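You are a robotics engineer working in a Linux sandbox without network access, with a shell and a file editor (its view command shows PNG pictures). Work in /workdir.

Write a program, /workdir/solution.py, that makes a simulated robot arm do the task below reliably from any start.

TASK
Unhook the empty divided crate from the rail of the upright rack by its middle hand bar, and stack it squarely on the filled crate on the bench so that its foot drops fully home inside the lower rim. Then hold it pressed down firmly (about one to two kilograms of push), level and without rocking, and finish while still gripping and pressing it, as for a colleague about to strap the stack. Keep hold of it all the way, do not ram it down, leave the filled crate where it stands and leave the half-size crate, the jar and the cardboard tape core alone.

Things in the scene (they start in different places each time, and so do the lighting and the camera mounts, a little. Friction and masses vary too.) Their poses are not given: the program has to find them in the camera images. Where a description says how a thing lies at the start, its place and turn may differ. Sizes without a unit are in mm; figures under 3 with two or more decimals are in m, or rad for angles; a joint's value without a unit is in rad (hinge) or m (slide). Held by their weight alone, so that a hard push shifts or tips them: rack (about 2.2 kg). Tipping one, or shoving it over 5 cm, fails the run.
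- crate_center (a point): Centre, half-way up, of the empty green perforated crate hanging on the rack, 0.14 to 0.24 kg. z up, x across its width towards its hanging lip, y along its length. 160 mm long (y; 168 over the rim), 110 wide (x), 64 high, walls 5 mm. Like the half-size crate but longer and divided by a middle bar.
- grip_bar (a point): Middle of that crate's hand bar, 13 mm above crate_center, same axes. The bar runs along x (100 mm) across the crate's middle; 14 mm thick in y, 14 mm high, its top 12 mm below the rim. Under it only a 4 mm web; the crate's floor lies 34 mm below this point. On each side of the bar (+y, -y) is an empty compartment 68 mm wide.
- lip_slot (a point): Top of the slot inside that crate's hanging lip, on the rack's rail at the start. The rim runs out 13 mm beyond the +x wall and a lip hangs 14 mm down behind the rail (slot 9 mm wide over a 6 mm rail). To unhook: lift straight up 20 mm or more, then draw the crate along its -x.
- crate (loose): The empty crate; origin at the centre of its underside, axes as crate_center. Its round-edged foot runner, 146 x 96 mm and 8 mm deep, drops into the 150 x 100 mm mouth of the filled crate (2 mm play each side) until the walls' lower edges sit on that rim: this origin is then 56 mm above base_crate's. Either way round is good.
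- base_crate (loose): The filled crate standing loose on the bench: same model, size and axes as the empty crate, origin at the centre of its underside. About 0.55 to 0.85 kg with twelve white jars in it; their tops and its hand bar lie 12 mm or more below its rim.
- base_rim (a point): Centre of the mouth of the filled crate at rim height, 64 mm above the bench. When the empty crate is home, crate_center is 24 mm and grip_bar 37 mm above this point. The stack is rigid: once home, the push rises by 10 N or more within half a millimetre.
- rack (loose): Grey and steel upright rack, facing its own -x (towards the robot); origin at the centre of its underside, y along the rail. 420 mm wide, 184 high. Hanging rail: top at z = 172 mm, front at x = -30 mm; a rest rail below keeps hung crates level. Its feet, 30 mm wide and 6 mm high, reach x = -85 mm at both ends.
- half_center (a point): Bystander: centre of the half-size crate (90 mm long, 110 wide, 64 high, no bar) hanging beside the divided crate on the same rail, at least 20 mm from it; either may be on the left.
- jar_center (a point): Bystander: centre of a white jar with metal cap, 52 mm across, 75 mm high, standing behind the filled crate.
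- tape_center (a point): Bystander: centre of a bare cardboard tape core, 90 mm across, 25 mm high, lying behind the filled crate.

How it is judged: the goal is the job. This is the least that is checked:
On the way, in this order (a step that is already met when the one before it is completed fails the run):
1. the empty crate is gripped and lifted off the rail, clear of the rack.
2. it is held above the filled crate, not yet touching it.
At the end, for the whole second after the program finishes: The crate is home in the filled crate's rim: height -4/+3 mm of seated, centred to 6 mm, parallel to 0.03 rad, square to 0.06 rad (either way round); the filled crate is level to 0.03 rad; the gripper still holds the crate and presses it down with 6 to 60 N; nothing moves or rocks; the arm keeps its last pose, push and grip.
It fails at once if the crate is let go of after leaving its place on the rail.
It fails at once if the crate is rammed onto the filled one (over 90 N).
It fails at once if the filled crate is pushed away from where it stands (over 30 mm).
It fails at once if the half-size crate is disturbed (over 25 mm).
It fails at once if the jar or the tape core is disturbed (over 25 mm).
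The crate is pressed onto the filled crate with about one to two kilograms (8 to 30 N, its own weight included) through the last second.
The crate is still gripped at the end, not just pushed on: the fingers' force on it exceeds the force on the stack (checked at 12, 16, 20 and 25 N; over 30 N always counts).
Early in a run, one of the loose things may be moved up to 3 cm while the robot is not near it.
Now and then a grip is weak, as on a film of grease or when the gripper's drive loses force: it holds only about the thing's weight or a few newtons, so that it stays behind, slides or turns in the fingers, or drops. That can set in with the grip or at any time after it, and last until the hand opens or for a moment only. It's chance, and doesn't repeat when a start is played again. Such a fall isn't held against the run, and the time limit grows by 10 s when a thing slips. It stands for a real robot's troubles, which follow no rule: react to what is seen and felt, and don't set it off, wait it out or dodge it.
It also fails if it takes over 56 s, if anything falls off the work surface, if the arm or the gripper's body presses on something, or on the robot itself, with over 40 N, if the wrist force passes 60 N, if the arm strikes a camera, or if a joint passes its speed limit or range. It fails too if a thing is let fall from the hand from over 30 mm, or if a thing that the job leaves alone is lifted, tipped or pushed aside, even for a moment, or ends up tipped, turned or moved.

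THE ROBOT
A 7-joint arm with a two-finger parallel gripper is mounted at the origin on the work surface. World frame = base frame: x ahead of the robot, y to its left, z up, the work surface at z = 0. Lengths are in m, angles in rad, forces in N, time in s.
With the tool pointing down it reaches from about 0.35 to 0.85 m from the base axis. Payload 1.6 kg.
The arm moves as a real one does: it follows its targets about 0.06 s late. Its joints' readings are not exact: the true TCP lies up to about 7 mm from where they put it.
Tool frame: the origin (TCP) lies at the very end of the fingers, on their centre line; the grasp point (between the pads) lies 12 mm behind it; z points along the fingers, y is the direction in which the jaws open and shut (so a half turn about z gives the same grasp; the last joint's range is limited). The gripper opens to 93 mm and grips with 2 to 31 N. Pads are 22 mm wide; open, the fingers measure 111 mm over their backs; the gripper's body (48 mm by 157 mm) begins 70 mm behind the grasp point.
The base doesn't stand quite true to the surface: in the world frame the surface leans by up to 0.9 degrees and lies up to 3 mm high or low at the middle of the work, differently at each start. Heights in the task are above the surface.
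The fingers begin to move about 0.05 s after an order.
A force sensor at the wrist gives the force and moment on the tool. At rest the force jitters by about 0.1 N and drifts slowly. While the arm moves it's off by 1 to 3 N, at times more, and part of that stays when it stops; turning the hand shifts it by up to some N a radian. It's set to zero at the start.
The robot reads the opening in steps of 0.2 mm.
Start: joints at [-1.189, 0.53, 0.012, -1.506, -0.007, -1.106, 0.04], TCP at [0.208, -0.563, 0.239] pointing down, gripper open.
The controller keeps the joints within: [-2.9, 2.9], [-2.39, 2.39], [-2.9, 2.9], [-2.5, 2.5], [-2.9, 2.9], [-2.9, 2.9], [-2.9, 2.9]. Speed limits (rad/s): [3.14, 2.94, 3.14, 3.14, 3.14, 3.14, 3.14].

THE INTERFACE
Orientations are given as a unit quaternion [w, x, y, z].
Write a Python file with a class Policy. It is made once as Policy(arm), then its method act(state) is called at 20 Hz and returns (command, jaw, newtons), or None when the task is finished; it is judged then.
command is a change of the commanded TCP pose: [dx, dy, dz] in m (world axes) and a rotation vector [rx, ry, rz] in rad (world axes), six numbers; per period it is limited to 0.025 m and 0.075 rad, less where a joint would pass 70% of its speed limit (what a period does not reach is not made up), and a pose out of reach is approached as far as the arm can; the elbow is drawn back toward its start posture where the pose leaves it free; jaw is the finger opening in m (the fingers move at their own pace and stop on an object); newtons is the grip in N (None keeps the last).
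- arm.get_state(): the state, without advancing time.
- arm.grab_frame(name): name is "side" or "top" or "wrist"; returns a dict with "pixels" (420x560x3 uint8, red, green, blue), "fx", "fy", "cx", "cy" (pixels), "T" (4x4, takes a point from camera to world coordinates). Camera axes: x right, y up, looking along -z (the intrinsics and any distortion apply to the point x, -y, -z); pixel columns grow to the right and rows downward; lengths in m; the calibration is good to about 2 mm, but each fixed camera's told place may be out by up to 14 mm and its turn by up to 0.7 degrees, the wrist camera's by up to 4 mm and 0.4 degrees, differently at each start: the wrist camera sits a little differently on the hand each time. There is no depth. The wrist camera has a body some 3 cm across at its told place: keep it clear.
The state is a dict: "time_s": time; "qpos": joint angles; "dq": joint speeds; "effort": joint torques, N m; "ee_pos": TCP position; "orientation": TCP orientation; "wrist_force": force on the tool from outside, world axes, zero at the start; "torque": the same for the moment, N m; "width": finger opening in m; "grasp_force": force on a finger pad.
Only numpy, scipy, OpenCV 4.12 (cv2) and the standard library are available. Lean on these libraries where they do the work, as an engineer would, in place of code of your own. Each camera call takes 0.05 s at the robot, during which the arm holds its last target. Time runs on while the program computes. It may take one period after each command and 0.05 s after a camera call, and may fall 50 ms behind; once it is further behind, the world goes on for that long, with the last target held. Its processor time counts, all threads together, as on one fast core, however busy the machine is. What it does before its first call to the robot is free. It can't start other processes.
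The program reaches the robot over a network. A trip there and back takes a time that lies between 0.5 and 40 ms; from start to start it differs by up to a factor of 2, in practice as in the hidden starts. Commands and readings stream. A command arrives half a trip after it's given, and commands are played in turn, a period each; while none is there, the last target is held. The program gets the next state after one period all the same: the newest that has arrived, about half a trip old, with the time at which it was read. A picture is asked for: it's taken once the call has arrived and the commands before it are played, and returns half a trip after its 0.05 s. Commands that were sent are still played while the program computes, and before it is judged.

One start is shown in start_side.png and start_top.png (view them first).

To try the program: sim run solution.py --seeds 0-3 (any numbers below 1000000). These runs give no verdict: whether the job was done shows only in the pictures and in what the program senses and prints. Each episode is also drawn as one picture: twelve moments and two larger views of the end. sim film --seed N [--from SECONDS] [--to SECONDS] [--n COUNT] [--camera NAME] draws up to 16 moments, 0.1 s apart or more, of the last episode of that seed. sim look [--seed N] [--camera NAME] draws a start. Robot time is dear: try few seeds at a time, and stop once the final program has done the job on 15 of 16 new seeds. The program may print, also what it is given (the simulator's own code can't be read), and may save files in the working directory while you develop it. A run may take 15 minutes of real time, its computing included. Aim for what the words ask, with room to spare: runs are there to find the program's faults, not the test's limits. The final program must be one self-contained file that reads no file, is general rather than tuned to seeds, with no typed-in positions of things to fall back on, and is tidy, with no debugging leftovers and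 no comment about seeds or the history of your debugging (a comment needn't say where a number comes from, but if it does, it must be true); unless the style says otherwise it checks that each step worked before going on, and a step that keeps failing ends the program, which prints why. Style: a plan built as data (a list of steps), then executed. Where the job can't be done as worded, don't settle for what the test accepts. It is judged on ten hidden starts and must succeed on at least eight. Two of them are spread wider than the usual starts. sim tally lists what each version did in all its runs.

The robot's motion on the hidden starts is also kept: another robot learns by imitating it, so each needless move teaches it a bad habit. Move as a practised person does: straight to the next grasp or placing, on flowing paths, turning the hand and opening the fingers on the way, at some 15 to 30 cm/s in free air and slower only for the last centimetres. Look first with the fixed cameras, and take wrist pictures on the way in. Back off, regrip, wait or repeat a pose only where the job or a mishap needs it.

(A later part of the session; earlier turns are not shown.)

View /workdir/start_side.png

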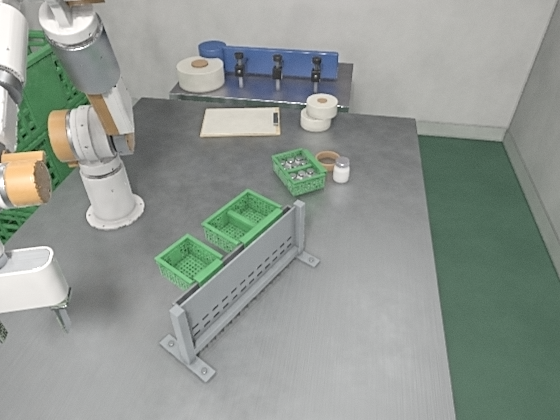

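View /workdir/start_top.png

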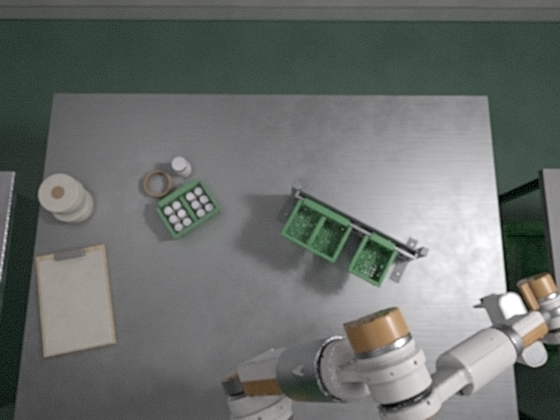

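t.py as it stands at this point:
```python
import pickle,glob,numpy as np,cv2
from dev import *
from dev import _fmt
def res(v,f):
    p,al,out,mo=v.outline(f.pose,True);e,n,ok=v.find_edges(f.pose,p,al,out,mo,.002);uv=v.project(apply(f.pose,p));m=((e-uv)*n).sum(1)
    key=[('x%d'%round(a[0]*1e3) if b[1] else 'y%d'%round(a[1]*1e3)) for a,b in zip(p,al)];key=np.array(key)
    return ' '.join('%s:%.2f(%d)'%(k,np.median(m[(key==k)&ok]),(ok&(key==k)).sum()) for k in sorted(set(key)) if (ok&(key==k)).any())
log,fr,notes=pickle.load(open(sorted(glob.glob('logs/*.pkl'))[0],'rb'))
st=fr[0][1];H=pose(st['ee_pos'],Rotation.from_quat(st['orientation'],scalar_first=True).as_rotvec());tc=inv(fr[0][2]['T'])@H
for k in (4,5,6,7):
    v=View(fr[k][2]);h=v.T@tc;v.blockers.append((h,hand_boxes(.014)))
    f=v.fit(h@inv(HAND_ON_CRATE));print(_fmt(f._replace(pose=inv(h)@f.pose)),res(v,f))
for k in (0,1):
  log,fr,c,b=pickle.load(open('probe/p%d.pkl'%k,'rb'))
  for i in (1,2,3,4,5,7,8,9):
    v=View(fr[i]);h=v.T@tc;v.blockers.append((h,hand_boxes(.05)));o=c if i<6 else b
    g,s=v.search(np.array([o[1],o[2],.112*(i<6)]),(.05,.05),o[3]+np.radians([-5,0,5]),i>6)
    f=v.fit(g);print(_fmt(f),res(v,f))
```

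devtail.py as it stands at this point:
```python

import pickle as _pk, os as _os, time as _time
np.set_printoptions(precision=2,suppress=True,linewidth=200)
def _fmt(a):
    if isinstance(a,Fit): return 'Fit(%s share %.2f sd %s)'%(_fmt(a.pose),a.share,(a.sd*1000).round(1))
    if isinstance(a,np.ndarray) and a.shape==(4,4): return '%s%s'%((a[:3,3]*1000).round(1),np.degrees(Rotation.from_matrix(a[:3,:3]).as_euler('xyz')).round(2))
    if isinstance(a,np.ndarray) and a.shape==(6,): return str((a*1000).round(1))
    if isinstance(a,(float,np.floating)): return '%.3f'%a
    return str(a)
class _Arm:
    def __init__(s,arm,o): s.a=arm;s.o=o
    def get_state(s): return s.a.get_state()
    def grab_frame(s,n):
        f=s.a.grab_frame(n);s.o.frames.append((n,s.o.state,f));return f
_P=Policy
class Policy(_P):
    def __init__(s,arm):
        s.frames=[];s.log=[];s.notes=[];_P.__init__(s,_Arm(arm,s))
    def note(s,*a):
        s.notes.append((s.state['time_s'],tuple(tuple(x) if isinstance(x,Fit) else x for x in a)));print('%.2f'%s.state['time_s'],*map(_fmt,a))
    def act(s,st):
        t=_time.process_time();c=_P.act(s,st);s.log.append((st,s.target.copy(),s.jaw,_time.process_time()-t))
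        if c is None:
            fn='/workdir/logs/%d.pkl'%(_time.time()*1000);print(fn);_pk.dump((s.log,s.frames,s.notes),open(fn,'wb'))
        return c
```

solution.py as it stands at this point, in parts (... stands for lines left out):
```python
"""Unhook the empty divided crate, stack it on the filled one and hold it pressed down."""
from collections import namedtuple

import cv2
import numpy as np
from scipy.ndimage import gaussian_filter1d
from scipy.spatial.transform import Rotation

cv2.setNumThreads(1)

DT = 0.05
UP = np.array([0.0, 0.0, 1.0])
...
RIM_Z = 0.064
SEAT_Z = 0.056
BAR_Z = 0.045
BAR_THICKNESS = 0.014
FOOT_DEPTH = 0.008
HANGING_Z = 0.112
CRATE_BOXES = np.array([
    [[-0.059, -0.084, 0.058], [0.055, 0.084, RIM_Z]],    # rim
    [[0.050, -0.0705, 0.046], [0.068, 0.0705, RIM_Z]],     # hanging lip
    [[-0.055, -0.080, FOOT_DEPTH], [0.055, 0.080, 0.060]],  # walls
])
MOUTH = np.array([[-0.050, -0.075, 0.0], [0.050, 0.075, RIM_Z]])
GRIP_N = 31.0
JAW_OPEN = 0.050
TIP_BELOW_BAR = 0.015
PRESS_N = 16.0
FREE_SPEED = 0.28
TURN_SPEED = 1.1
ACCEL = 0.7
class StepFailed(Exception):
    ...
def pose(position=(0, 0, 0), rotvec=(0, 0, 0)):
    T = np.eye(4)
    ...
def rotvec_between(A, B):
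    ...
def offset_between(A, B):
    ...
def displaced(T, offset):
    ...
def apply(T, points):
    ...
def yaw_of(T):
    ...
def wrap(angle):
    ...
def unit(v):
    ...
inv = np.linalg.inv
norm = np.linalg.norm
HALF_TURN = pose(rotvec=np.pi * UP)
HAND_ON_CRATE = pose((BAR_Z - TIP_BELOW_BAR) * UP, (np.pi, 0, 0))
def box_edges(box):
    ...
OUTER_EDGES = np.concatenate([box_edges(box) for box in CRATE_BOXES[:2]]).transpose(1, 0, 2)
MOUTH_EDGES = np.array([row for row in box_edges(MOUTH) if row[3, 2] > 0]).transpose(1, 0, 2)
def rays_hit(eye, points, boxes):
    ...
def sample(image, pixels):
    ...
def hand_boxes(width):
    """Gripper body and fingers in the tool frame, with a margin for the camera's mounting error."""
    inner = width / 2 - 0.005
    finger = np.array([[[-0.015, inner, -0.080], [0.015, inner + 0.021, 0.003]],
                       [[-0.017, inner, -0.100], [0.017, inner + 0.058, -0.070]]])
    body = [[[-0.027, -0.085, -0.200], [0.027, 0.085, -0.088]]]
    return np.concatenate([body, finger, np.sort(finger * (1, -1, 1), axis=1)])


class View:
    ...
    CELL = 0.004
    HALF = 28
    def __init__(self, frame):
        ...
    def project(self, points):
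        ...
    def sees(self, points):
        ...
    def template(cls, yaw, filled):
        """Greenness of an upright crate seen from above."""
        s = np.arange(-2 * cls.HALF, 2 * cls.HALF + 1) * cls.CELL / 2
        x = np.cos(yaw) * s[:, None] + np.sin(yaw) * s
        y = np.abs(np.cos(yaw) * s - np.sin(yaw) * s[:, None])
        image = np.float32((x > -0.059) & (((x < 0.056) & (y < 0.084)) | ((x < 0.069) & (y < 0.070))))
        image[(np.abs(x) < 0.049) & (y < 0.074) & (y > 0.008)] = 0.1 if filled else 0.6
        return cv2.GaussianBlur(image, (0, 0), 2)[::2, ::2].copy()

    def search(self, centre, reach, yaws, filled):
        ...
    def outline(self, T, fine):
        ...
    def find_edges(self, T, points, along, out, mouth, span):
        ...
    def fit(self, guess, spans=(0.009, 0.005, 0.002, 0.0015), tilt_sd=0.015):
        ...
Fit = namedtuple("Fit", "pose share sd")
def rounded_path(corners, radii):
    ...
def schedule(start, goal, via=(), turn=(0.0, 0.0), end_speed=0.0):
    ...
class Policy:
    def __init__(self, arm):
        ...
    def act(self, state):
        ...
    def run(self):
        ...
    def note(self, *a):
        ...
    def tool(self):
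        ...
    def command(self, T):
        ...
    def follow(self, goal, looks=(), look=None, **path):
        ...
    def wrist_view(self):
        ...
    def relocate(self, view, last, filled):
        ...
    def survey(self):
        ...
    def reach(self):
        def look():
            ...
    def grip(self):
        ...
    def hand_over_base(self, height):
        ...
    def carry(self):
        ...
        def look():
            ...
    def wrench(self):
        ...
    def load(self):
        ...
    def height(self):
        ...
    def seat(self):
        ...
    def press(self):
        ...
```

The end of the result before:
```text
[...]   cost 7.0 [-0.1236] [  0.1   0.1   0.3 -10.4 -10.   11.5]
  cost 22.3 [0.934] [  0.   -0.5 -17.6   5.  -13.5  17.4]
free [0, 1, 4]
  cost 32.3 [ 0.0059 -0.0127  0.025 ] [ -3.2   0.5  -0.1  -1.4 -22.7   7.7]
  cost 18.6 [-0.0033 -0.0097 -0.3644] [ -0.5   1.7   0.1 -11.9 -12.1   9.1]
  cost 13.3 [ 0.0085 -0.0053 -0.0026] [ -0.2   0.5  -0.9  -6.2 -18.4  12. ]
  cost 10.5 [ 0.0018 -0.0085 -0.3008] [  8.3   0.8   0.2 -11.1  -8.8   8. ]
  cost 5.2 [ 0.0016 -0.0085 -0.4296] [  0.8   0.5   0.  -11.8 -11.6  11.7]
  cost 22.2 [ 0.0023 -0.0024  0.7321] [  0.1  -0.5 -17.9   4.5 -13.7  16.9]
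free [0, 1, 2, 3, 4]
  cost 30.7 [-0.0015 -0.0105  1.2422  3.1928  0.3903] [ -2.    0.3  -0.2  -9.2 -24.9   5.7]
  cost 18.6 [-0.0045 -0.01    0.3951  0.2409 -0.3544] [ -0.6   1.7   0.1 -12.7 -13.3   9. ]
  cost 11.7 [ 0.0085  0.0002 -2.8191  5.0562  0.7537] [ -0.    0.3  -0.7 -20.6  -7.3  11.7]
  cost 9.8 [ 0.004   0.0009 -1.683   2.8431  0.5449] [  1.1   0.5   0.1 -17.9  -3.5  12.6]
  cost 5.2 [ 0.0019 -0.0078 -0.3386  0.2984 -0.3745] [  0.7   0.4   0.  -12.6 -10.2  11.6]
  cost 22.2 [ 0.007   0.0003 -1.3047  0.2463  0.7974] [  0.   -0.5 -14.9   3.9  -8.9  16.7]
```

```bash
cd /workdir; cat > t.py <<'E'
import pickle,glob,numpy as np,cv2
from dev import *
from dev import _fmt
o=[]
for fn in sorted(glob.glob('logs/*.pkl'))[1:5]:
    log,fr,notes=pickle.load(open(fn,'rb'))
    st=fr[0][1];H=pose(st['ee_pos'],Rotation.from_quat(st['orientation'],scalar_first=True).as_rotvec());tc=inv(fr[0][2]['T'])@H
    k=5
    v=View(fr[k][2]);h=v.T@tc;v.blockers.append((h,hand_boxes(.014)))
    f=v.fit(h@inv(HAND_ON_CRATE));print(_fmt(inv(h)@f.pose),f.share)
    p,al,out,mo=v.outline(f.pose,True);e,n,ok=v.find_edges(f.pose,p,al,out,mo,.002);uv=v.project(apply(f.pose,p));m=((e-uv)*n).sum(1)
    print(m[mo].round(1),ok[mo]*1)
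    im=cv2.resize(fr[k][2]['pixels'][100:380,:450,::-1],None,fx=2,fy=2,interpolation=cv2.INTER_CUBIC)
    for a,b,c in zip(uv,m,ok): cv2.circle(im,(int((a[0]+.5)*2),int((a[1]-99.5)*2)),1,(255,0,0) if c and abs(b)<1 else (0,0,255),-1)
    o.append(im)
cv2.imwrite('pics/t.png',np.vstack([np.hstack(o[:2]),np.hstack(o[2:])]))
E
python3 t.py
```

View /workdir/pics/t.png

```text
[-0.9  0.7 30.1][179.71   0.17   0.18] 0.5616438356164384
[-7131637.        -2.4       -2.2       -2.3       -0.1        3.         2.3       -4.7       -5.4        1.        -5.9        1.4       -5.6       -4.4       -2.1       -3.        -1.7       -1.
       -1.        -1.2       -5.5       -4.6        1.8       -9.6       -4.6        1.1       -4.7 -3188150.5        4.2       -1.9       -0.8       -1.        -1.1       -0.6       -0.8       -0.1
       -4.2] [0 1 1 1 1 1 0 0 0 1 0 1 0 0 0 1 1 0 0 1 0 0 0 0 0 1 0 0 1 0 1 1 1 1 1 1 1]
[-1.6 -3.3 31.1][-179.87   -0.44    0.01] 0.6857142857142857
[     -4.1      -0.6       1.3      -0.1       3.5       3.2      -8.5       3.4      -4.        3.5       3.2       3.2      -5.1      -0.2       0.       -0.1      -0.1       0.        0.
      -4.9       3.1      -4.4      -4.       -4.2      -3.7 -293485.9      -3.4      -3.9       3.1      -0.1      -0.       -0.1      -0.3       0.        0.        0.2      -3.8] [1 1 1 1 0 1 0 1 0 0 1 1 0 1 1 1 1 1 1 0 1 0 1 0 0 0 0 0 1 1 1 1 1 1 1 1 1]
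[-1.3 -0.3 31. ][-179.89   -0.17    0.03] 0.9726027397260274
[-3.9  0.1  0.3 -0.   0.1  0.2  0.2 -0.1 -0.3  0.1 -0.2 -0.1 -0.1 -0.3  0.1 -0.3  0.   0.   0.1  0.1 -0.2 -0.4  0.1 -0.3 -0.   0.1 -0.2  0.   0.3 -0.2  0.1  0.2  0.1  0.1  0.   0.   2.1] [1 1 1 1 1 1 1 1 1 1 1 1 1 1 1 1 1 1 1 1 1 1 1 1 1 1 1 1 1 1 1 1 1 1 1 1 0]
[ 0.1  0.  29.8][-179.67   -0.2     0.09] 0.8904109589041096
[      -3.6        0.7        0.6       -0.2       -0.        -0.1       -0.1       -0.2       -0.2       -0.        -0.1        0.1       -0.1       -0.1        0.        -0.1       -0.         0.1
       -0.         5.   -288753.5 -1024621.3        3.7       -0.6       -0.2        0.1       -0.3        0.         0.1       -0.2        0.2        0.1        0.1        0.2        0.1        0.1
       -4.8] [1 1 1 1 1 1 1 1 1 1 1 1 1 1 1 1 1 1 1 0 0 0 0 1 1 1 1 1 1 1 1 1 1 1 1 1 1]
```

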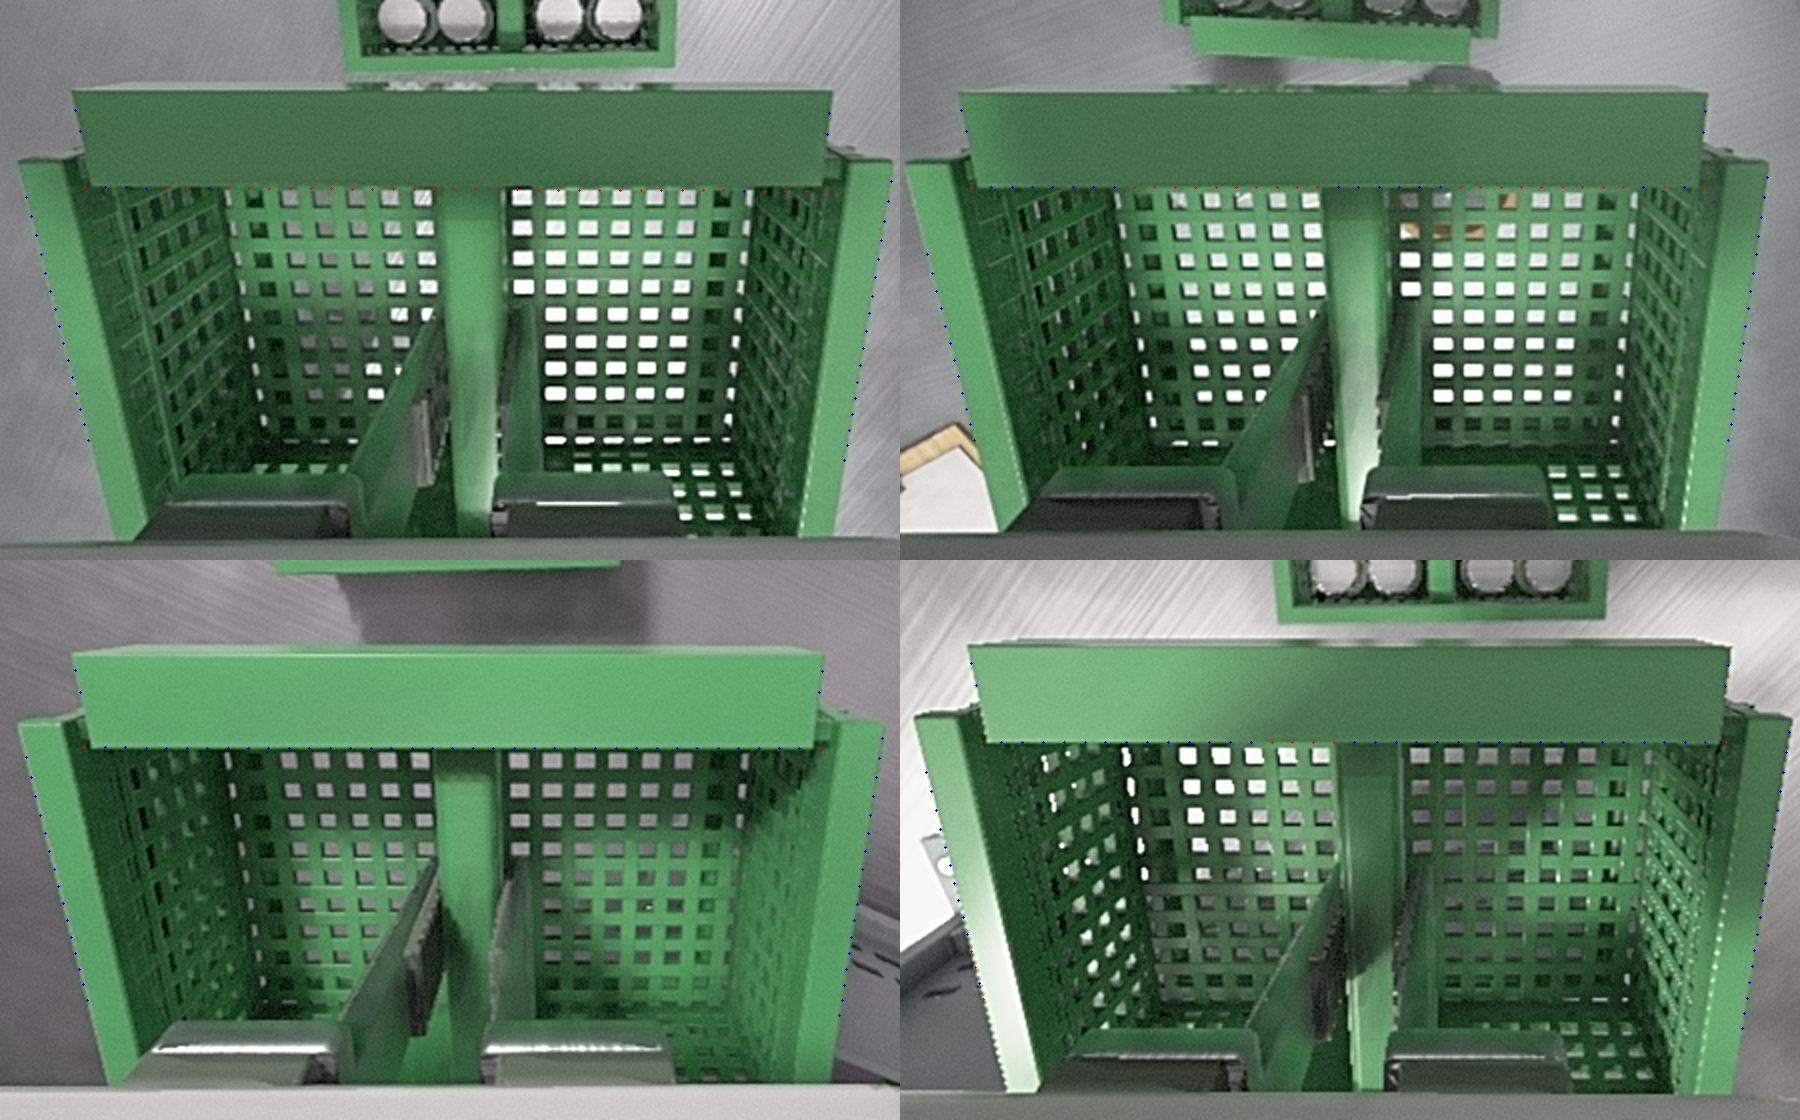

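```bash
cd /workdir; cat > solution.py <<'E'
"""Unhook the empty divided crate, stack it on the filled one and hold it pressed down.

The top camera finds both crates roughly. Wrist pictures taken on the way in give their exact
poses, and the pose of the crate in the hand. The wrist force guides the foot home, levels the
crate and sets the push. PLAN lists the steps and RECOVERY what is done after each kind of mishap.
"""
from collections import Counter, namedtuple

import cv2
import numpy as np
from numpy.linalg import inv, norm
from scipy.ndimage import gaussian_filter1d
from scipy.spatial.transform import Rotation

cv2.setNumThreads(1)

PLAN = ["survey", "reach", "grip", "lift", "carry", "seat", "press", "confirm"]

# Mishap: (steps that put it right, step of the plan to go on from).
RECOVERY = {
    "scene not recognised": ([], "survey"),
    "crate not where expected": (["find_crate"], "reach"),
    "grip did not take": (["release"], "reach"),
    "crate stayed behind": (["set_back", "release"], "reach"),
    "crate lost": (["release", "find_crate"], "reach"),
    "filled crate not seen": (["find_base"], "carry"),
    "foot caught on the rim": (["step_off_rim"], "seat"),
    "stack not home": (["raise_crate"], "carry"),
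    "grip weak on the stack": (["renew_grip"], "seat"),
    "push not steady": ([], "press"),
}
MAX_TRIES = 4

DT = 0.05
UP = np.array([0.0, 0.0, 1.0])

# The crate in its own frame (origin at the centre of the underside); boxes are (low, high) corners.
RIM_Z = 0.064
SEAT_Z = 0.056
BAR_Z = 0.045
BAR_THICKNESS = 0.014
FOOT_DEPTH = 0.008
HANGING_Z = 0.112
RIM, LIP, WALLS = CRATE_BOXES = np.array([
    [[-0.059, -0.084, 0.058], [0.055, 0.084, RIM_Z]],
    [[0.050, -0.0705, 0.046], [0.068, 0.0705, RIM_Z]],
    [[-0.055, -0.080, FOOT_DEPTH], [0.055, 0.080, 0.060]],
])

# Middle and half size of the part of the bench that is searched.
BENCH_CENTRE = np.array([0.55, 0.0, 0.0])
BENCH_REACH = (0.34, 0.62)

GRIP_N = 31.0
JAW_OPEN = 0.050
TIP_BELOW_BAR = 0.017
SENSOR_BEHIND_TCP = 0.18
PRESS_N = 15.0
CARRY_Z = 0.207         # the crate's underside when it passes over the rack
LIFT = 0.028            # straight up, enough to free the lip
HOVER = 0.016           # above the seat, where the feeling descent begins
MAX_TWIST = 2.5         # of the hand against the arm's plane
FREE_SPEED = 0.28
TURN_SPEED = 1.1
ACCEL = 0.7


class Mishap(Exception):
    """A step did not work. The message is a key of RECOVERY, or else the reason to give up."""


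# ---------------------------------------------------------------- geometry

def pose(position=(0, 0, 0), rotvec=(0, 0, 0)):
    T = np.eye(4)
    T[:3, :3] = Rotation.from_rotvec(rotvec).as_matrix()
    T[:3, 3] = position
    return T


def offset_between(A, B):
    """Shift and rotation vector, in world axes, that take pose A to pose B."""
    return np.r_[B[:3, 3] - A[:3, 3], Rotation.from_matrix(B[:3, :3] @ A[:3, :3].T).as_rotvec()]


def displaced(T, offset):
    """T shifted, and turned about its own origin, by an offset in world axes."""
    out = pose(T[:3, 3] + offset[:3], offset[3:])
    out[:3, :3] = out[:3, :3] @ T[:3, :3]
    return out


def shifted(T, shift):
    return pose(shift) @ T


def apply(T, points):
    return points @ T[:3, :3].T + T[:3, 3]


def yaw_of(T):
    return np.arctan2(T[1, 0], T[0, 0])


def unit(v):
    return v / np.maximum(norm(v, axis=-1, keepdims=True), 1e-12)


def capped(v, size):
    return v * min(1.0, size / max(norm(v), 1e-12))


def beyond(v, deadband):
    return v - capped(v, deadband)


WAYS_ROUND = (np.eye(4), pose(rotvec=np.pi * UP))
HAND_ON_CRATE = pose((BAR_Z - TIP_BELOW_BAR) * UP, (np.pi, 0, 0))


# ---------------------------------------------------------------- vision

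Fit = namedtuple("Fit", "pose count share")     # count and share of the edge points that agree


def box_edges(box):
    """Points on a box's level edges, as rows of (point, direction, side normal, top or bottom normal)."""
    axes = np.eye(3)
    return np.array([
        (s * axes[along] + box[side, 1 - along] * axes[1 - along] + box[level, 2] * UP,
         axes[along], (2 * side - 1) * axes[1 - along], (2 * level - 1) * UP)
        for along in (0, 1) for side in (0, 1) for level in (0, 1)
        for s in np.arange(box[0, along] + 0.003, box[1, along] - 0.001, 0.004 if along else 0.003)])


def outer_edges(box, other):
    """The edges of one box that the other does not cover."""
    rows = box_edges(box)
    beside = rows[:, 0, :2] + 0.001 * rows[:, 2, :2]
    return rows[~((beside > other[0, :2]) & (beside < other[1, :2])).all(1)]


OUTER_EDGES = np.concatenate([outer_edges(RIM, LIP), outer_edges(LIP, RIM)]).transpose(1, 0, 2)
LIP_INNER_EDGE = np.stack([row[:3] for row in box_edges(LIP) if row[2, 0] < 0 < row[3, 2]], 1)


def rays_hit(eye, points, boxes, length):
    """Whether the ray from the eye through each point meets a box, within length times the point's distance."""
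    slopes = 1.0 / (points - eye + 1e-12).T
    hit = np.zeros(len(points), bool)
    for low, high in boxes:
        a, b = (low - eye)[:, None] * slopes, (high - eye)[:, None] * slopes
        hit |= np.maximum(np.minimum(a, b).max(0), 0) < np.minimum(np.maximum(a, b).min(0), length)
    return hit


def grown(boxes, margin):
    return boxes + margin * np.array([[-1], [1]])


def hand_boxes(width):
    """Gripper body and fingers in the tool frame, with a margin for the camera's mounting error."""
    inner = width / 2 - 0.005
    finger = np.array([[[-0.015, inner, -0.080], [0.015, inner + 0.021, 0.003]],
                       [[-0.017, inner, -0.100], [0.017, inner + 0.058, -0.070]]])
    body = [[[-0.027, -0.085, -0.200], [0.027, 0.085, -0.088]]]
    return np.concatenate([body, finger, np.sort(finger * (1, -1, 1), axis=1)])


def sample(image, pixels):
    return cv2.remap(image, pixels.astype(np.float32), None, cv2.INTER_LINEAR, borderMode=cv2.BORDER_REPLICATE)


class View:
    """One picture, and the search for crates in it. Blockers are (pose, boxes) that hide what is behind."""
    CELL = 0.004    # of the search grid
    HALF = 28       # half the template's size, in cells

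    def __init__(self, frame):
        self.frame = frame
        self.T = np.array(frame["T"])
        self.eye = self.T[:3, 3]
        colour = frame["pixels"].astype(np.float32)
        self.green = np.maximum(cv2.transform(colour, np.float32([[-0.5, 1.0, -0.5]])), 0)
        self.bright = colour[..., 1].copy()
        self.blockers = []

    def project(self, points):
        c = (points - self.eye) @ self.T[:3, :3]
        depth = np.maximum(-c[..., 2], 1e-3)
        f = self.frame
        return np.stack([f["cx"] + f["fx"] * c[..., 0] / depth, f["cy"] - f["fy"] * c[..., 1] / depth], -1)

    def sees(self, points):
        uv = self.project(points)
        seen = ((uv > 1) & (uv < np.array(self.green.shape[::-1]) - 2)).all(-1)
        for T, boxes in self.blockers:
            local = inv(T)
            seen &= ~rays_hit(apply(local, self.eye), apply(local, points), boxes, 1.0)
        return seen

    @classmethod
    def template(cls, yaw, filled):
        """Greenness of an upright crate seen from above."""
        s = np.arange(-2 * cls.HALF, 2 * cls.HALF + 1) * cls.CELL / 2
        x = np.cos(yaw) * s[:, None] + np.sin(yaw) * s
        y = np.abs(np.cos(yaw) * s - np.sin(yaw) * s[:, None])
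        image = np.zeros(x.shape, np.float32)
        for low, high in (RIM, LIP):
            image[(x > low[0]) & (x < high[0]) & (y < high[1])] = 1.0
        image[(np.abs(x) < 0.049) & (y < 0.074) & (y > 0.008)] = 0.1 if filled else 0.6
        return cv2.GaussianBlur(image, (0, 0), 2)[::2, ::2].copy()

    def search(self, centre, reach, yaws, filled):
        """Best template match for an upright crate within reach (x, y) of centre: its pose and score."""
        nx, ny = (int(r / self.CELL) + self.HALF for r in reach)
        cells = np.stack(np.mgrid[-nx:nx + 1, -ny:ny + 1, 0:1], -1)[:, :, 0]
        grid = centre + RIM_Z * UP + cells * self.CELL
        image = sample(self.green, self.project(grid))
        seen = self.sees(grid.reshape(-1, 3)).reshape(image.shape)
        if self.blockers and seen.any():
            image[~seen] = 0.3 * np.percentile(image[seen], 98)
        best = (-1.0, centre, 0.0)
        for yaw in yaws:
            scores = cv2.matchTemplate(image, self.template(yaw, filled), cv2.TM_CCOEFF_NORMED)
            _, score, _, (j, i) = cv2.minMaxLoc(scores)
            if score > best[0]:
                best = (score, grid[i + self.HALF, j + self.HALF] - RIM_Z * UP, yaw)
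        return pose(best[1], best[2] * UP), best[0]

    def edge_points(self, T, fine):
        """Visible edges of a crate at T, in its frame: point, direction, way off the plastic, is a crease.

        The coarse set is the silhouette. A side face seen at a grazing angle mirrors the bench, so the
        fine set takes the crease at its top instead, and adds the inner edge of the lip.
        """
        points, along, side, level = OUTER_EDGES
        eye = apply(inv(T), self.eye)
        ray = unit(points - eye)
        facing = -(ray * side).sum(1)
        out = unit(np.cross(ray, along))
        out *= np.sign((out * (side + level)).sum(1))[:, None]
        top = level[:, 2] > 0
        grazing = fine & (facing >= 0.03) & (facing < 0.4)
        silhouette = (top == (facing < 0.03)) & ~grazing
        for gap in (0.0007, 0.004):
            silhouette &= ~rays_hit(eye, points + gap * out, CRATE_BOXES, np.inf)
        edges = np.stack([points, along, out])
        sets = [edges[:, silhouette], edges[:, top & grazing]]
        if fine and eye[0] > RIM[1, 0]:
            sets.append(LIP_INNER_EDGE)
        points, _, out = edges = np.concatenate(sets, 1)
        crease = np.arange(len(points)) >= silhouette.sum()
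        keep = self.sees(apply(T, points + 0.003 * out)) & self.sees(apply(T, points - 0.003 * out))
        return (*edges[:, keep], crease[keep])

    def find_edges(self, T, points, along, out, crease, span):
        """The picture's edge within span of each edge point: pixel, image normal, whether it was found.

        A silhouette is the strongest fall from green to not green, a crease the first marked change of colour.
        """
        uv = self.project(apply(T, points))
        normal = unit(self.project(apply(T, points + 0.001 * along)) - uv)[:, ::-1] * (1, -1)
        per_mm = ((self.project(apply(T, points + 0.001 * out)) - uv) * normal).sum(1)
        normal *= np.sign(per_mm)[:, None]
        reach = int(np.clip(1000 * span * np.median(np.abs(per_mm)), 2, 40))
        steps = np.arange(-reach - 5, reach + 6)
        pixels = uv[:, None] + steps[:, None] * normal[:, None]
        green = sample(self.green, pixels)
        fall, fade = -gaussian_filter1d([green, sample(self.bright, pixels)], 1.0, order=1)
        crease = crease[:, None]
        change = np.where(crease, np.hypot(fall, fade), fall)
        inside, outside = green[:, 2:-8], np.maximum(green[:, 8:-2], green[:, 10:])
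        middle = change[:, 5:-5]
        peaks = middle * ((middle >= change[:, 4:-6]) & (middle > change[:, 6:-4]) & (inside > 10)
                          & np.where(crease, middle > 3.0, (middle > 1.5) & (outside < 0.5 * inside)))
        strongest = peaks.max(1, keepdims=True)
        rows, k = np.arange(len(uv)), (peaks >= np.where(crease, 0.4, 1.0) * strongest).argmax(1) + 5
        a, b, c = change[rows, k - 1], change[rows, k], change[rows, k + 1]
        shift = steps[k] + np.clip(0.5 * (a - c) / np.minimum(a - 2 * b + c, -1e-6), -1, 1)
        return uv + shift[:, None] * normal, normal, strongest[:, 0] > 0

    def fit(self, guess, spans=(0.009, 0.005, 0.002, 0.0015), shift_sd=0.02, tilt_sd=0.015, min_share=0.6):
        """Refine a crate's pose on its edges by robust least squares. None if the edges aren't there."""
        T = guess
        prior = 1.0 / np.array([shift_sd] * 3 + [tilt_sd, tilt_sd, 0.1]) ** 2
        for span in spans:
            points, along, out, crease = self.edge_points(T, fine=span < 0.004)
            if len(points) < 20:
                return None
            edge, normal, found = self.find_edges(T, points, along, out, crease, span)
            for scale in (800 * span, 400 * span, 250 * span):
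                world = apply(T, points)
                uv = self.project(world)
                miss = ((edge - uv) * normal).sum(1)
                slope = ((self.project(world + 1e-4 * np.eye(3)[:, None]) - uv) * normal).sum(2).T / 1e-4
                J = np.hstack([slope, np.cross(world - T[:3, 3], slope)])
                weight = found / (scale ** 2 + miss ** 2)
                T = displaced(T, np.linalg.solve(J.T @ (weight[:, None] * J) + np.diag(prior),
                                                 J.T @ (weight * miss) - prior * offset_between(guess, T)))
        good = found & (np.abs(miss) < 1.2)
        ends_seen = all((good & (points[:, 1] * out[:, 1] > 0) & (side * out[:, 1] > 0.5)).sum() >= 2
                        for side in (-1, 1))
        if good.sum() < 20 or good.mean() < min_share or not ends_seen:
            return None
        return Fit(T, good.sum(), good.mean())

    def relocate(self, last, filled):
        """Pose of a crate that stands within a few centimetres of where it was last seen, or None."""
        yaws = yaw_of(last) + np.radians(np.arange(-15, 16, 5))
        guess, _ = self.search(last[:3, 3], (0.06, 0.06), yaws, filled)
        fit = self.fit(guess)
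        return fit and fit.pose


def best_fit(fits):
    return max(filter(None, fits), key=lambda fit: fit.count * fit.share ** 2, default=None)


# ---------------------------------------------------------------- paths

def rounded_path(corners, radii):
    """Points about 1 mm apart along a polyline whose inner corners are rounded, and the distance to each."""
    pieces = [corners[0][None]]
    u = np.linspace(0, 1, 40)[:, None]
    for corner, after, radius in zip(corners[1:-1], corners[2:], radii):
        a = corner + capped(pieces[-1][-1] - corner, radius)
        b = corner + capped(0.6 * (after - corner), radius)
        pieces.append((1 - u) ** 2 * a + 2 * u * (1 - u) * corner + u ** 2 * b)
    points = np.vstack(pieces + [corners[-1][None]])
    s = np.r_[0, np.cumsum(norm(np.diff(points, axis=0), axis=1) + 1e-9)]
    even = np.linspace(0, s[-1], max(int(s[-1] / 0.001), 8))
    return np.stack([np.interp(even, s, axis) for axis in points.T], 1), even


def schedule(start, goal, via=(), turn=(0.0, 0.0), speeds=(0.0, 0.0), top_speed=FREE_SPEED):
    """One (pose, distance left) per period from start to goal, within the limits of speed and acceleration.

    via holds (point, corner radius), speeds the speed at start and goal. The hand turns between
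    turn[0] after the start and turn[1] before the goal.
    """
    points, s = rounded_path([start[:3, 3], *(p for p, _ in via), goal[:3, 3]], [r for _, r in via])
    ds = s[1]
    rotvec = offset_between(start, goal)[3:]
    u = np.clip((s - turn[0]) / max(s[-1] - sum(turn), 0.2 * s[-1]), 0, 1)
    turned = u * u * (3 - 2 * u)
    bend = gaussian_filter1d(norm(np.gradient(np.gradient(points, axis=0), axis=0), axis=1), 3) / ds ** 2
    speed = np.minimum(np.sqrt(1.3 * ACCEL / (bend + 1e-6)), top_speed)
    speed = np.minimum(speed, TURN_SPEED * ds / (norm(rotvec) * np.gradient(turned) + 1e-12))
    speed[0], speed[-1] = speeds
    gain = 2 * ACCEL * s
    squared = np.minimum.accumulate(speed ** 2 - gain) + gain
    speed = np.sqrt(np.maximum(np.minimum.accumulate((squared + gain)[::-1])[::-1] - gain, 0))
    t = np.r_[0, np.cumsum(2 * ds / np.maximum(speed[1:] + speed[:-1], 1e-9))]
    for now in np.linspace(0, t[-1], int(np.ceil(t[-1] / DT)) + 1)[1:]:
        position = np.array([np.interp(now, t, axis) for axis in points.T])
        yield (displaced(start, np.r_[position - start[:3, 3], np.interp(now, t, turned) * rotvec]),
               s[-1] - np.interp(now, t, s))


# ---------------------------------------------------------------- the job

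class Policy:
    """Runs PLAN. Each step is a generator that yields one command per period and raises Mishap if it fails."""

    def __init__(self, arm):
        self.arm = arm
        self.state = None
        self.target = None              # commanded TCP pose
        self.speed = 0.0                # at which the last path ended
        self.jaw = JAW_OPEN
        self.holding = False
        self.tool_in_camera = None
        self.crate = self.base = None   # poses where the crates were last seen at rest
        self.in_hand = None             # pose of the held crate in the tool frame
        self.grip_turn = WAYS_ROUND[0]  # of the hand on the crate
        self.stack_turn = WAYS_ROUND[0]  # of the crate on the filled one
        self.tare = None                # wrist force and moment with the crate hanging free
        self.program = self.execute()

    def act(self, state):
        self.state = state
        return next(self.program, None)

    def execute(self):
        self.target = self.tool()
        todo, mishaps = list(PLAN), Counter()
        while todo:
            step = todo.pop(0)
            try:
                yield from getattr(self, step)()
            except Mishap as mishap:
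                reason = str(mishap)
                mishaps[reason] += 1
                print(f"{self.state['time_s']:.1f} s, {step}: {reason}")
                if reason not in RECOVERY or mishaps[reason] >= MAX_TRIES:
                    print(f"Giving up at step '{step}': {reason}.")
                    return
                remedy, resume = RECOVERY[reason]
                todo, self.speed = remedy + PLAN[PLAN.index(resume):], 0.0
        print(f"Stacked, and pressing with {self.load()[0][2]:.0f} N.")

    # ------------------------------------------------------------ sensing

    def tool(self):
        return pose(self.state["ee_pos"], Rotation.from_quat(self.state["orientation"], scalar_first=True).as_rotvec())

    def wrench(self):
        return np.r_[self.state["wrist_force"], self.state["torque"]]

    def load(self):
        """Force of the filled crate on the held one, and where it acts, from the middle of the seat."""
        force, moment = np.split(self.wrench() - self.tare, 2)
        tool = self.tool()
        lever = apply(tool, -SENSOR_BEHIND_TCP * UP) - apply(tool @ self.in_hand, FOOT_DEPTH * UP)
        return force, np.cross(UP, moment + np.cross(lever, force)) / max(force[2], 3.0)

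    def gripping_firmly(self):
        return self.state["grasp_force"] > 0.8 * GRIP_N

    def above_seat(self):
        """Pose of the held crate in the frame of its seat."""
        return inv(self.seat_pose()) @ self.tool() @ self.in_hand

    def seat_pose(self):
        return self.base @ self.stack_turn @ pose(SEAT_Z * UP)

    def hand_over_seat(self, height):
        return self.seat_pose() @ pose(height * UP) @ inv(self.in_hand)

    def wrist_view(self):
        """A wrist picture and the tool's pose when it was taken."""
        view = View(self.arm.grab_frame("wrist"))
        hand = view.T @ self.tool_in_camera
        view.blockers.append((hand, hand_boxes(self.state["width"])))
        return view, hand

    def measure_in_hand(self, view, hand):
        """Update the crate's pose in the hand; it may have slid or swung. Returns whether it was seen."""
        fit = view.fit(hand @ self.in_hand, spans=(0.003, 0.0015), tilt_sd=0.03, min_share=0.7)
        if not fit:
            fit = view.fit(hand @ self.in_hand, tilt_sd=0.05, min_share=0.7)
        if not fit:
            bar = pose(BAR_Z * UP)
            nominal = hand @ inv(self.grip_turn @ HAND_ON_CRATE) @ bar
            fit = best_fit(view.fit(nominal @ pose(-slide * UP, (0, swing, 0)) @ inv(bar),
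                                    spans=(0.012, 0.008, 0.005, 0.002, 0.0015), tilt_sd=0.15)
                           for slide in (-0.014, 0.0, 0.014) for swing in (-0.4, -0.2, 0.0, 0.2, 0.4))
        if fit:
            self.in_hand = inv(hand) @ fit.pose
        return bool(fit)

    def view_past_crate(self):
        """A wrist picture with the held crate measured in it and masked."""
        view, hand = self.wrist_view()
        self.measure_in_hand(view, hand)
        view.blockers.append((hand @ self.in_hand, grown(CRATE_BOXES, 0.0005)))
        return view

    # ------------------------------------------------------------ moving

    def command(self, T):
        """The command toward TCP pose T, given only while a held crate is still between the fingers."""
        if self.holding and self.state["width"] < BAR_THICKNESS - 0.005:
            raise Mishap("crate lost")
        step = offset_between(self.target, T)
        step = np.r_[capped(step[:3], 0.024), capped(step[3:], 0.072)]
        self.target = displaced(self.target, step)
        return step, self.jaw, GRIP_N

    def follow(self, goal, looks=(), end_speed=0.0, **path):
        """Move to goal. Each look is (distance left, function); the function returns the goal anew."""
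        looks = list(looks)
        wanted, eased, correction = np.zeros((3, 6))
        for T, left in schedule(self.target, goal, speeds=(self.speed, end_speed), **path):
            eased += 0.45 * (wanted - eased)
            correction += 0.45 * (eased - correction)
            yield self.command(displaced(T, correction))
            if looks and left <= looks[0][0]:
                wanted = offset_between(goal, looks.pop(0)[1]())
        self.speed = end_speed
        if norm(wanted - correction) > 0.0005:
            yield self.command(displaced(goal, wanted))

    def turn_cost(self, goal):
        """Path length that turning the hand to goal is worth; prohibitive beyond the last joint's range."""
        turn = offset_between(self.target, goal)[5]
        twist = yaw_of(self.target) + turn - np.arctan2(goal[1, 3], goal[0, 3])
        return 0.1 * abs(turn) + (abs(twist) > MAX_TWIST)

    def close_on_bar(self):
        """Close the fingers. Returns whether they grip the bar firmly."""
        self.jaw = 0.0
        for _ in range(14):
            yield self.command(self.target)
            if self.gripping_firmly() and abs(self.state["width"] - BAR_THICKNESS) < 0.003:
                self.holding = True
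                break
        return self.holding

    def comply(self, force, descent, turn=np.zeros(3)):
        """The command that goes down by descent, gives way to side forces and turns about the seat."""
        give = capped(7e-5 * beyond(force[:2], 0.6), 0.0004)
        lever = self.target[:3, 3] - apply(self.target @ self.in_hand, FOOT_DEPTH * UP)
        return self.command(displaced(self.target, np.r_[np.r_[give, -descent] + np.cross(turn, lever), turn]))

    # ------------------------------------------------------------ steps of the plan

    def survey(self):
        """Find both crates roughly with the top camera."""
        self.tool_in_camera = inv(self.arm.grab_frame("wrist")["T"]) @ self.tool()
        top = View(self.arm.grab_frame("top"))
        self.crate, crate_score = top.search(BENCH_CENTRE + HANGING_Z * UP, BENCH_REACH,
                                             np.radians(np.arange(-84, 85, 6)), filled=False)
        self.base, base_score = top.search(BENCH_CENTRE, BENCH_REACH, np.radians(np.arange(0, 360, 6)), filled=True)
        yield self.command(self.target)
        if min(crate_score, base_score) < 0.6 or norm(self.crate[:2, 3] - self.base[:2, 3]) < 0.1:
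            raise Mishap("scene not recognised")

    def reach(self):
        """Come down with the fingers on either side of the hand bar, looking on the way."""
        def grasp():
            return self.crate @ self.grip_turn @ HAND_ON_CRATE

        def look(last_chance):
            view, _ = self.wrist_view()
            fit = view.fit(self.crate, tilt_sd=0.03) if last_chance else None
            crate = fit.pose if fit else view.relocate(self.crate, filled=False)
            if crate is not None:
                self.crate = crate
            elif last_chance:
                raise Mishap("crate not where expected")
            return grasp()

        self.jaw = JAW_OPEN
        goal = grasp()
        way = goal[:3, 3] - self.target[:3, 3]
        if norm(way[:2]) < 0.015 and norm(way) < 0.06:
            yield from self.follow(look(True))
            return
        hover = goal[:3, 3] + 0.13 * self.crate[:3, 2]
        via = [(hover, 0.07)]
        if hover[2] < CARRY_Z:
            via.insert(0, (np.r_[hover[:2], self.target[2, 3]], 0.05))
        yield from self.follow(goal, [(0.19, lambda: look(False)), (0.08, lambda: look(True))],
                               via=via, turn=(0.0, 0.14))

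    def grip(self):
        if not (yield from self.close_on_bar()):
            raise Mishap("grip did not take")
        self.in_hand = inv(self.grip_turn @ HAND_ON_CRATE)

    def lift(self):
        """Lift the crate straight up, and see that it has come along."""
        yield from self.follow(shifted(self.target, LIFT * self.crate[:3, 2]), end_speed=0.13, top_speed=0.13)
        depth = self.in_hand[2, 3]
        seen = self.measure_in_hand(*self.wrist_view())
        if not seen or self.in_hand[2, 3] - depth > 0.005 or not self.gripping_firmly():
            raise Mishap("crate stayed behind")

    def carry(self):
        """Draw the crate clear and bring it just above its seat.

        It comes in from the side opposite the wrist camera, and stays a little short of the seat
        until the end, so that the camera sees the filled crate past it.
        """
        start = self.target[:3, 3]
        clear = start[2] + CARRY_Z - (self.target @ self.in_hand)[2, 3]
        rise = max(clear - start[2], 0.0)
        via = []
        if self.on_rail():
            via = [(start + 0.4 * rise * UP, 0.025), (start + rise * UP - 0.06 * self.crate[:3, 0], 0.05)]
        elif rise > 0.01:
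            via = [(start + rise * UP, 0.025)]

        def route(stack_turn):
            self.stack_turn = stack_turn
            goal = self.hand_over_seat(HOVER)
            ahead = unit(goal[:3, 0] * (1, 1, 0))
            short = 0.011 if ahead @ self.base[:3, 0] > 0 else 0.020
            low = goal[:3, 3] - short * ahead + 0.022 * UP
            above = np.r_[low[:2], clear]
            entry = above - 0.10 * ahead
            cost = norm(entry - (via[-1][0] if via else start)) + self.turn_cost(goal)
            return cost, goal, [(entry, 0.08), (above, 0.035), (low, 0.015)]

        _, goal, approach = route(min(WAYS_ROUND, key=lambda way: route(way)[0]))
        descent = clear - goal[2, 3]
        located = False

        def look(last_chance):
            nonlocal located
            if not located:
                base = self.view_past_crate().relocate(self.base, filled=True)
                if base is not None:
                    self.base, located = base, True
                elif last_chance:
                    raise Mishap("filled crate not seen")
            return self.hand_over_seat(HOVER)

        def look_closely():
            fit = self.view_past_crate().fit(self.base, spans=(0.006, 0.004, 0.002, 0.0015),
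                                             shift_sd=0.003, tilt_sd=0.002)
            if fit:
                self.base = fit.pose
            return self.hand_over_seat(HOVER)

        looks = [(descent + 0.075, lambda: look(False)), (descent + 0.035, lambda: look(True)), (0.05, look_closely)]
        yield from self.follow(goal, looks, end_speed=0.02, via=via + approach, turn=(0.07, descent + 0.07))
        self.tare = None

    def seat(self):
        """Let the foot down into the mouth, giving way sideways, until the crate bears on something."""
        if self.tare is None:
            readings = []
            for _ in range(6):
                yield self.command(shifted(self.target, -0.0008 * UP))
                readings.append(self.wrench())
            self.tare = np.mean(readings[1:], 0)
        self.speed = 0.0
        caught = 0
        for _ in range(120):
            force, _ = self.load()
            height = self.above_seat()[2, 3]
            if height < 0.004 and not self.gripping_firmly():
                raise Mishap("grip weak on the stack")
            if height < 0.004 and force[2] > 3.0:
                return
            caught = caught + 1 if force[2] > 3.0 else 0
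            if caught > 12:
                raise Mishap("foot caught on the rim")
            yield self.comply(force, np.clip(1.2e-4 * (5.5 - force[2]), -0.0002, 0.0007))
        raise Mishap("stack not home")

    def press(self):
        """Bring the push to its value and tilt the hand until it acts in the middle of the seat."""
        steady, tilt = 0, np.zeros(3)
        for _ in range(120):
            if not self.gripping_firmly():
                raise Mishap("grip weak on the stack")
            force, centre = self.load()
            settled = abs(force[2] - PRESS_N) < 1.5 and norm(centre) < 0.018 and norm(force[:2]) < 3.0
            steady = steady + 1 if settled else 0
            if steady >= 4:
                return
            turn = capped(0.08 * np.cross(beyond(centre, 0.006), UP), 0.004) * (force[2] > 3.0)
            turn = capped(tilt + turn, 0.06) - tilt
            tilt += turn
            yield self.comply(force, 4e-5 * (PRESS_N - force[2]) if force[2] > 3.0 else 0.0006, turn)
        raise Mishap("push not steady")

    def confirm(self):
        """With the arm still, see that the crate is home and feel that grip and push last."""
        self.measure_in_hand(*self.wrist_view())
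        for _ in range(4):
            yield self.command(self.target)
            if not self.gripping_firmly():
                raise Mishap("grip weak on the stack")
            if abs(self.load()[0][2] - PRESS_N) > 3.5:
                raise Mishap("push not steady")
        crate = self.above_seat()
        if abs(crate[2, 3]) > 0.004 or norm(crate[:2, 2]) > 0.05:
            raise Mishap("stack not home")

    # ------------------------------------------------------------ steps that put a mishap right

    def on_rail(self):
        return self.crate[2, 3] > HANGING_Z - 0.02 and (self.target @ self.in_hand)[2, 3] < CARRY_Z - 0.03 \
            and norm(self.crate[:2, 3] - self.target[:2, 3]) < 0.03

    def release(self):
        self.holding, self.jaw = False, JAW_OPEN
        for _ in range(10):
            yield self.command(self.target)
            if self.state["width"] > JAW_OPEN - 0.012:
                return
        raise Mishap("the fingers do not open")

    def set_back(self):
        """Lower the crate by as much as it has come up."""
        raised = (self.target @ self.in_hand)[2, 3] - self.crate[2, 3]
        yield from self.follow(shifted(self.target, -np.clip(raised, 0.001, LIFT) * self.crate[:3, 2]), top_speed=0.06)

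    def find_crate(self):
        raise Mishap("todo")
        yield

    def find_base(self):
        raise Mishap("todo")
        yield

    def step_off_rim(self):
        """Ease off and move away from the side on which the foot stands on the rim."""
        _, centre = self.load()
        free = shifted(self.target, 0.003 * UP)
        yield from self.follow(shifted(free, -0.003 * unit(centre)), via=[(free[:3, 3], 0.001)], top_speed=0.03)

    def raise_crate(self):
        yield from self.follow(shifted(self.target, LIFT * UP), end_speed=0.13, top_speed=0.13)

    def renew_grip(self):
        raise Mishap("todo")
        yield
E
cat > devtail.py <<'E'

import pickle as _pk, os as _os, time as _time
np.set_printoptions(precision=2,suppress=True,linewidth=200)
def _fmt(a):
    if isinstance(a,Fit): return 'Fit(%s n%d share %.2f)'%(_fmt(a.pose),a.count,a.share)
    if isinstance(a,np.ndarray) and a.shape==(4,4): return '%s%s'%((a[:3,3]*1000).round(1),np.degrees(Rotation.from_matrix(a[:3,:3]).as_euler('xyz')).round(2))
    if isinstance(a,np.ndarray) and a.shape==(6,): return str((a*1000).round(1))
    if isinstance(a,(float,np.floating)): return '%.2f'%a
    return str(a)
class _Arm:
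    def __init__(s,arm,o): s.a=arm;s.o=o
    def get_state(s): return s.a.get_state()
    def grab_frame(s,n):
        f=s.a.grab_frame(n);s.o.frames.append((n,s.o.state,f));return f
_P=Policy;_ME=[];VERB=1
_fit=View.fit
def _f(s,g,*a,**k):
    r=_fit(s,g,*a,**k)
    if _ME and k.get('tilt_sd')!=0.15: _ME[0].note('  fit',_fmt(r) if r and 'min_share' not in k else 'held share %.2f'%r.share if r else 'NONE', offset_between(g,r.pose) if r else '',lvl=2 if r else 1)
    return r
View.fit=_f
class Policy(_P):
    def __init__(s,arm):
        s.frames=[];s.log=[];s.notes=[];s.cur='';s.side=0;s.weak=0;_P.__init__(s,_Arm(arm,s));_ME[:]=[s]
        for n in set(PLAN+sum([r[0] for r in RECOVERY.values()],[])): s._wrap(n)
    def _wrap(s,n):
        f=getattr(s,n)
        def g():
            s.cur=n;s.t0=s.state['time_s'];s.note(n,lvl=2)
            yield from f()
            if n=='seat': s.note('seated',s.above_seat(),'max side force',s.side)
            if n=='lift': s.note('in hand',s.in_hand,lvl=2)
            if n=='confirm': s.note('end',s.above_seat(),*[x*k for x,k in zip(s.load(),(1,1000))],'grip',s.state['grasp_force'],'hand',s.in_hand)
        setattr(s,n,g)
    def note(s,*a,lvl=1):
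        t='%.2f '%s.state['time_s']+' '.join(map(_fmt,a));s.notes.append(t)
        if lvl<=VERB: print(t)
    def tamper(s,c): return c
    def act(s,st):
        t=_time.process_time();c=_P.act(s,st);s.log.append((st,s.target.copy(),s.jaw,_time.process_time()-t))
        if s.cur=='seat' and s.tare is not None and s.load()[0][2]<3: s.side=max(s.side,norm(s.load()[0][:2]))
        if s.holding and (st['grasp_force']<25)!=s.weak: s.weak=not s.weak;s.note('GRASP',st['grasp_force'],st['width']*1000)
        if c is None or st['time_s']>54:
            fn='/workdir/logs/%d.pkl'%(_time.time()*1000);print(fn);_pk.dump((s.log,s.frames,s.notes),open(fn,'wb'));return None
        return s.tamper(c)
E
cat solution.py devtail.py > dev.py; echo VERB=2 >> dev.py; sim run dev.py --seeds 1-2
```

```text
seed 1: ran (10.35 s, 0.06 s of it while the program computed)
  peaks (forces smoothed over 0.04 s; joint_speed as a share of its limit): {'wrist_N': 11.55, 'joint_speed': 0.33}
  printed:
    0.00 survey
    0.23 reach
    1.78   fit Fit([ 464.8 -234.   113.6][-0.19 -0.17  8.12] n149 share 0.99) [-1.2 -2.   1.6 -2.9 -3.4 37.1]
    2.35   fit Fit([ 462.7 -233.   112.1][0.11 0.17 8.16] n163 share 0.99) [-2.2  1.  -1.5  4.2  6.5  0.7]
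    2.87 grip
    3.12 lift
    3.47   fit held share 0.90 [-0.9  3.  -1.2  3.6 -2.7  1.2]
    3.47 in hand [-0.5 -3.1 29.2][-179.82    0.18   -0.07]
    3.47 carry
    5.63   fit held share 0.82 [ 0.1  0.1  0.3 -0.   3.3 -0.3]
    5.63   fit Fit([644.9 153.8  -2.5][ -0.08  -0.52 160.09] n111 share 0.99) [  2.9   1.8  -2.5   4.2   8.1 -33.3]
    6.45   fit held share 0.89 [-0.2  0.1 -0.1  0.6  0.6 -1.3]
    6.45   fit Fit([645.  153.5  -2.6][ -0.08  -0.52 160.09] n55 share 1.00) [ 0.1 -0.4 -0.1 -0.  -0.   0. ]
    6.87 seat
    8.02 seated [ 0.2 -0.1  1.7][-0.01 -0.06 -0.  ] max side force 0.41
    8.02 press
    8.77 confirm
    8.77   fit held share 0.86 [ 0.1  0.1  0.   3.2 -2.7  0.9]
    9.03 end [0.6 0.3 1.4][ 0.74 -0.47  0.08] [-0.23  0.04 12.18] [-3.55  4.27  0.  ] grip 30.99 hand [-0.6 -3.4 29. ][-179.63    0.04   -0.03]
    Stacked, and pressing with 12 N.
    /workdir/logs/1799214814756.pkl
seed 2: ran (11.51 s, 0.06 s of it while the program computed)
  peaks (forces smoothed over 0.04 s; joint_speed as a share of its limit): {'wrist_N': 12.25, 'joint_speed': 0.19}
  printed:
    0.00 survey
    0.23 reach
    3.33   fit Fit([594.1 234.3 113. ][  0.87   0.48 -37.87] n165 share 0.94) [  0.1   2.3   1.   17.2  -2.4 -32.7]
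    3.85   fit Fit([592.2 233.7 111.6][  0.75   0.76 -37.94] n155 share 0.94) [-1.9 -0.6 -1.4  1.3  5.2 -1.3]
    4.37 grip
    4.62 lift
    4.97   fit held share 0.90 [ 0.3 -0.4  0.5 -2.1 -4.9 -3.1]
    4.97 in hand [ 0.4  0.1 27.4][-179.92    0.3     0.17]
    4.97 carry
    6.83   fit held share 0.86 [-0.1  0.2  0.1  3.8 -1.2  2.2]
    6.83   fit Fit([ 675.9 -143.1   -3.9][  1.09  -0.06 -47.2 ] n111 share 0.97) [  1.9   0.9  -3.9  12.  -14.6  13.9]
    7.61   fit held share 0.93 [ 0.1 -0.3 -0.3 -4.6 -2.4  1.5]
    7.61   fit Fit([ 675.7 -142.    -5.1][  1.08  -0.06 -47.18] n51 share 1.00) [-0.2  1.1 -1.2 -0.1  0.1  0.5]
    8.03 seat
    9.03 seated [ 0.3 -0.4  3.1][-0.01 -0.06  0.01] max side force 0.51
    9.03 press
    9.93 confirm
    9.93   fit held share 0.90 [ 0.   0.   0.1 -0.2 -0.5 -1.3]
    10.19 end [ 0.6 -0.2  2.9][ 0.22 -0.43 -0.05] [-1.14  0.72 14.18] [-0.82 -1.61  0.  ] grip 30.98 hand [ 0.5  0.2 27.6][-179.78    0.5     0.03]
    Stacked, and pressing with 14 N.
    /workdir/logs/1799214815831.pkl
seed 1 drawn, picture: /workdir/pics/film_21_1.png
seed 2 drawn, picture: /workdir/pics/film_21_2.png
2 run
```

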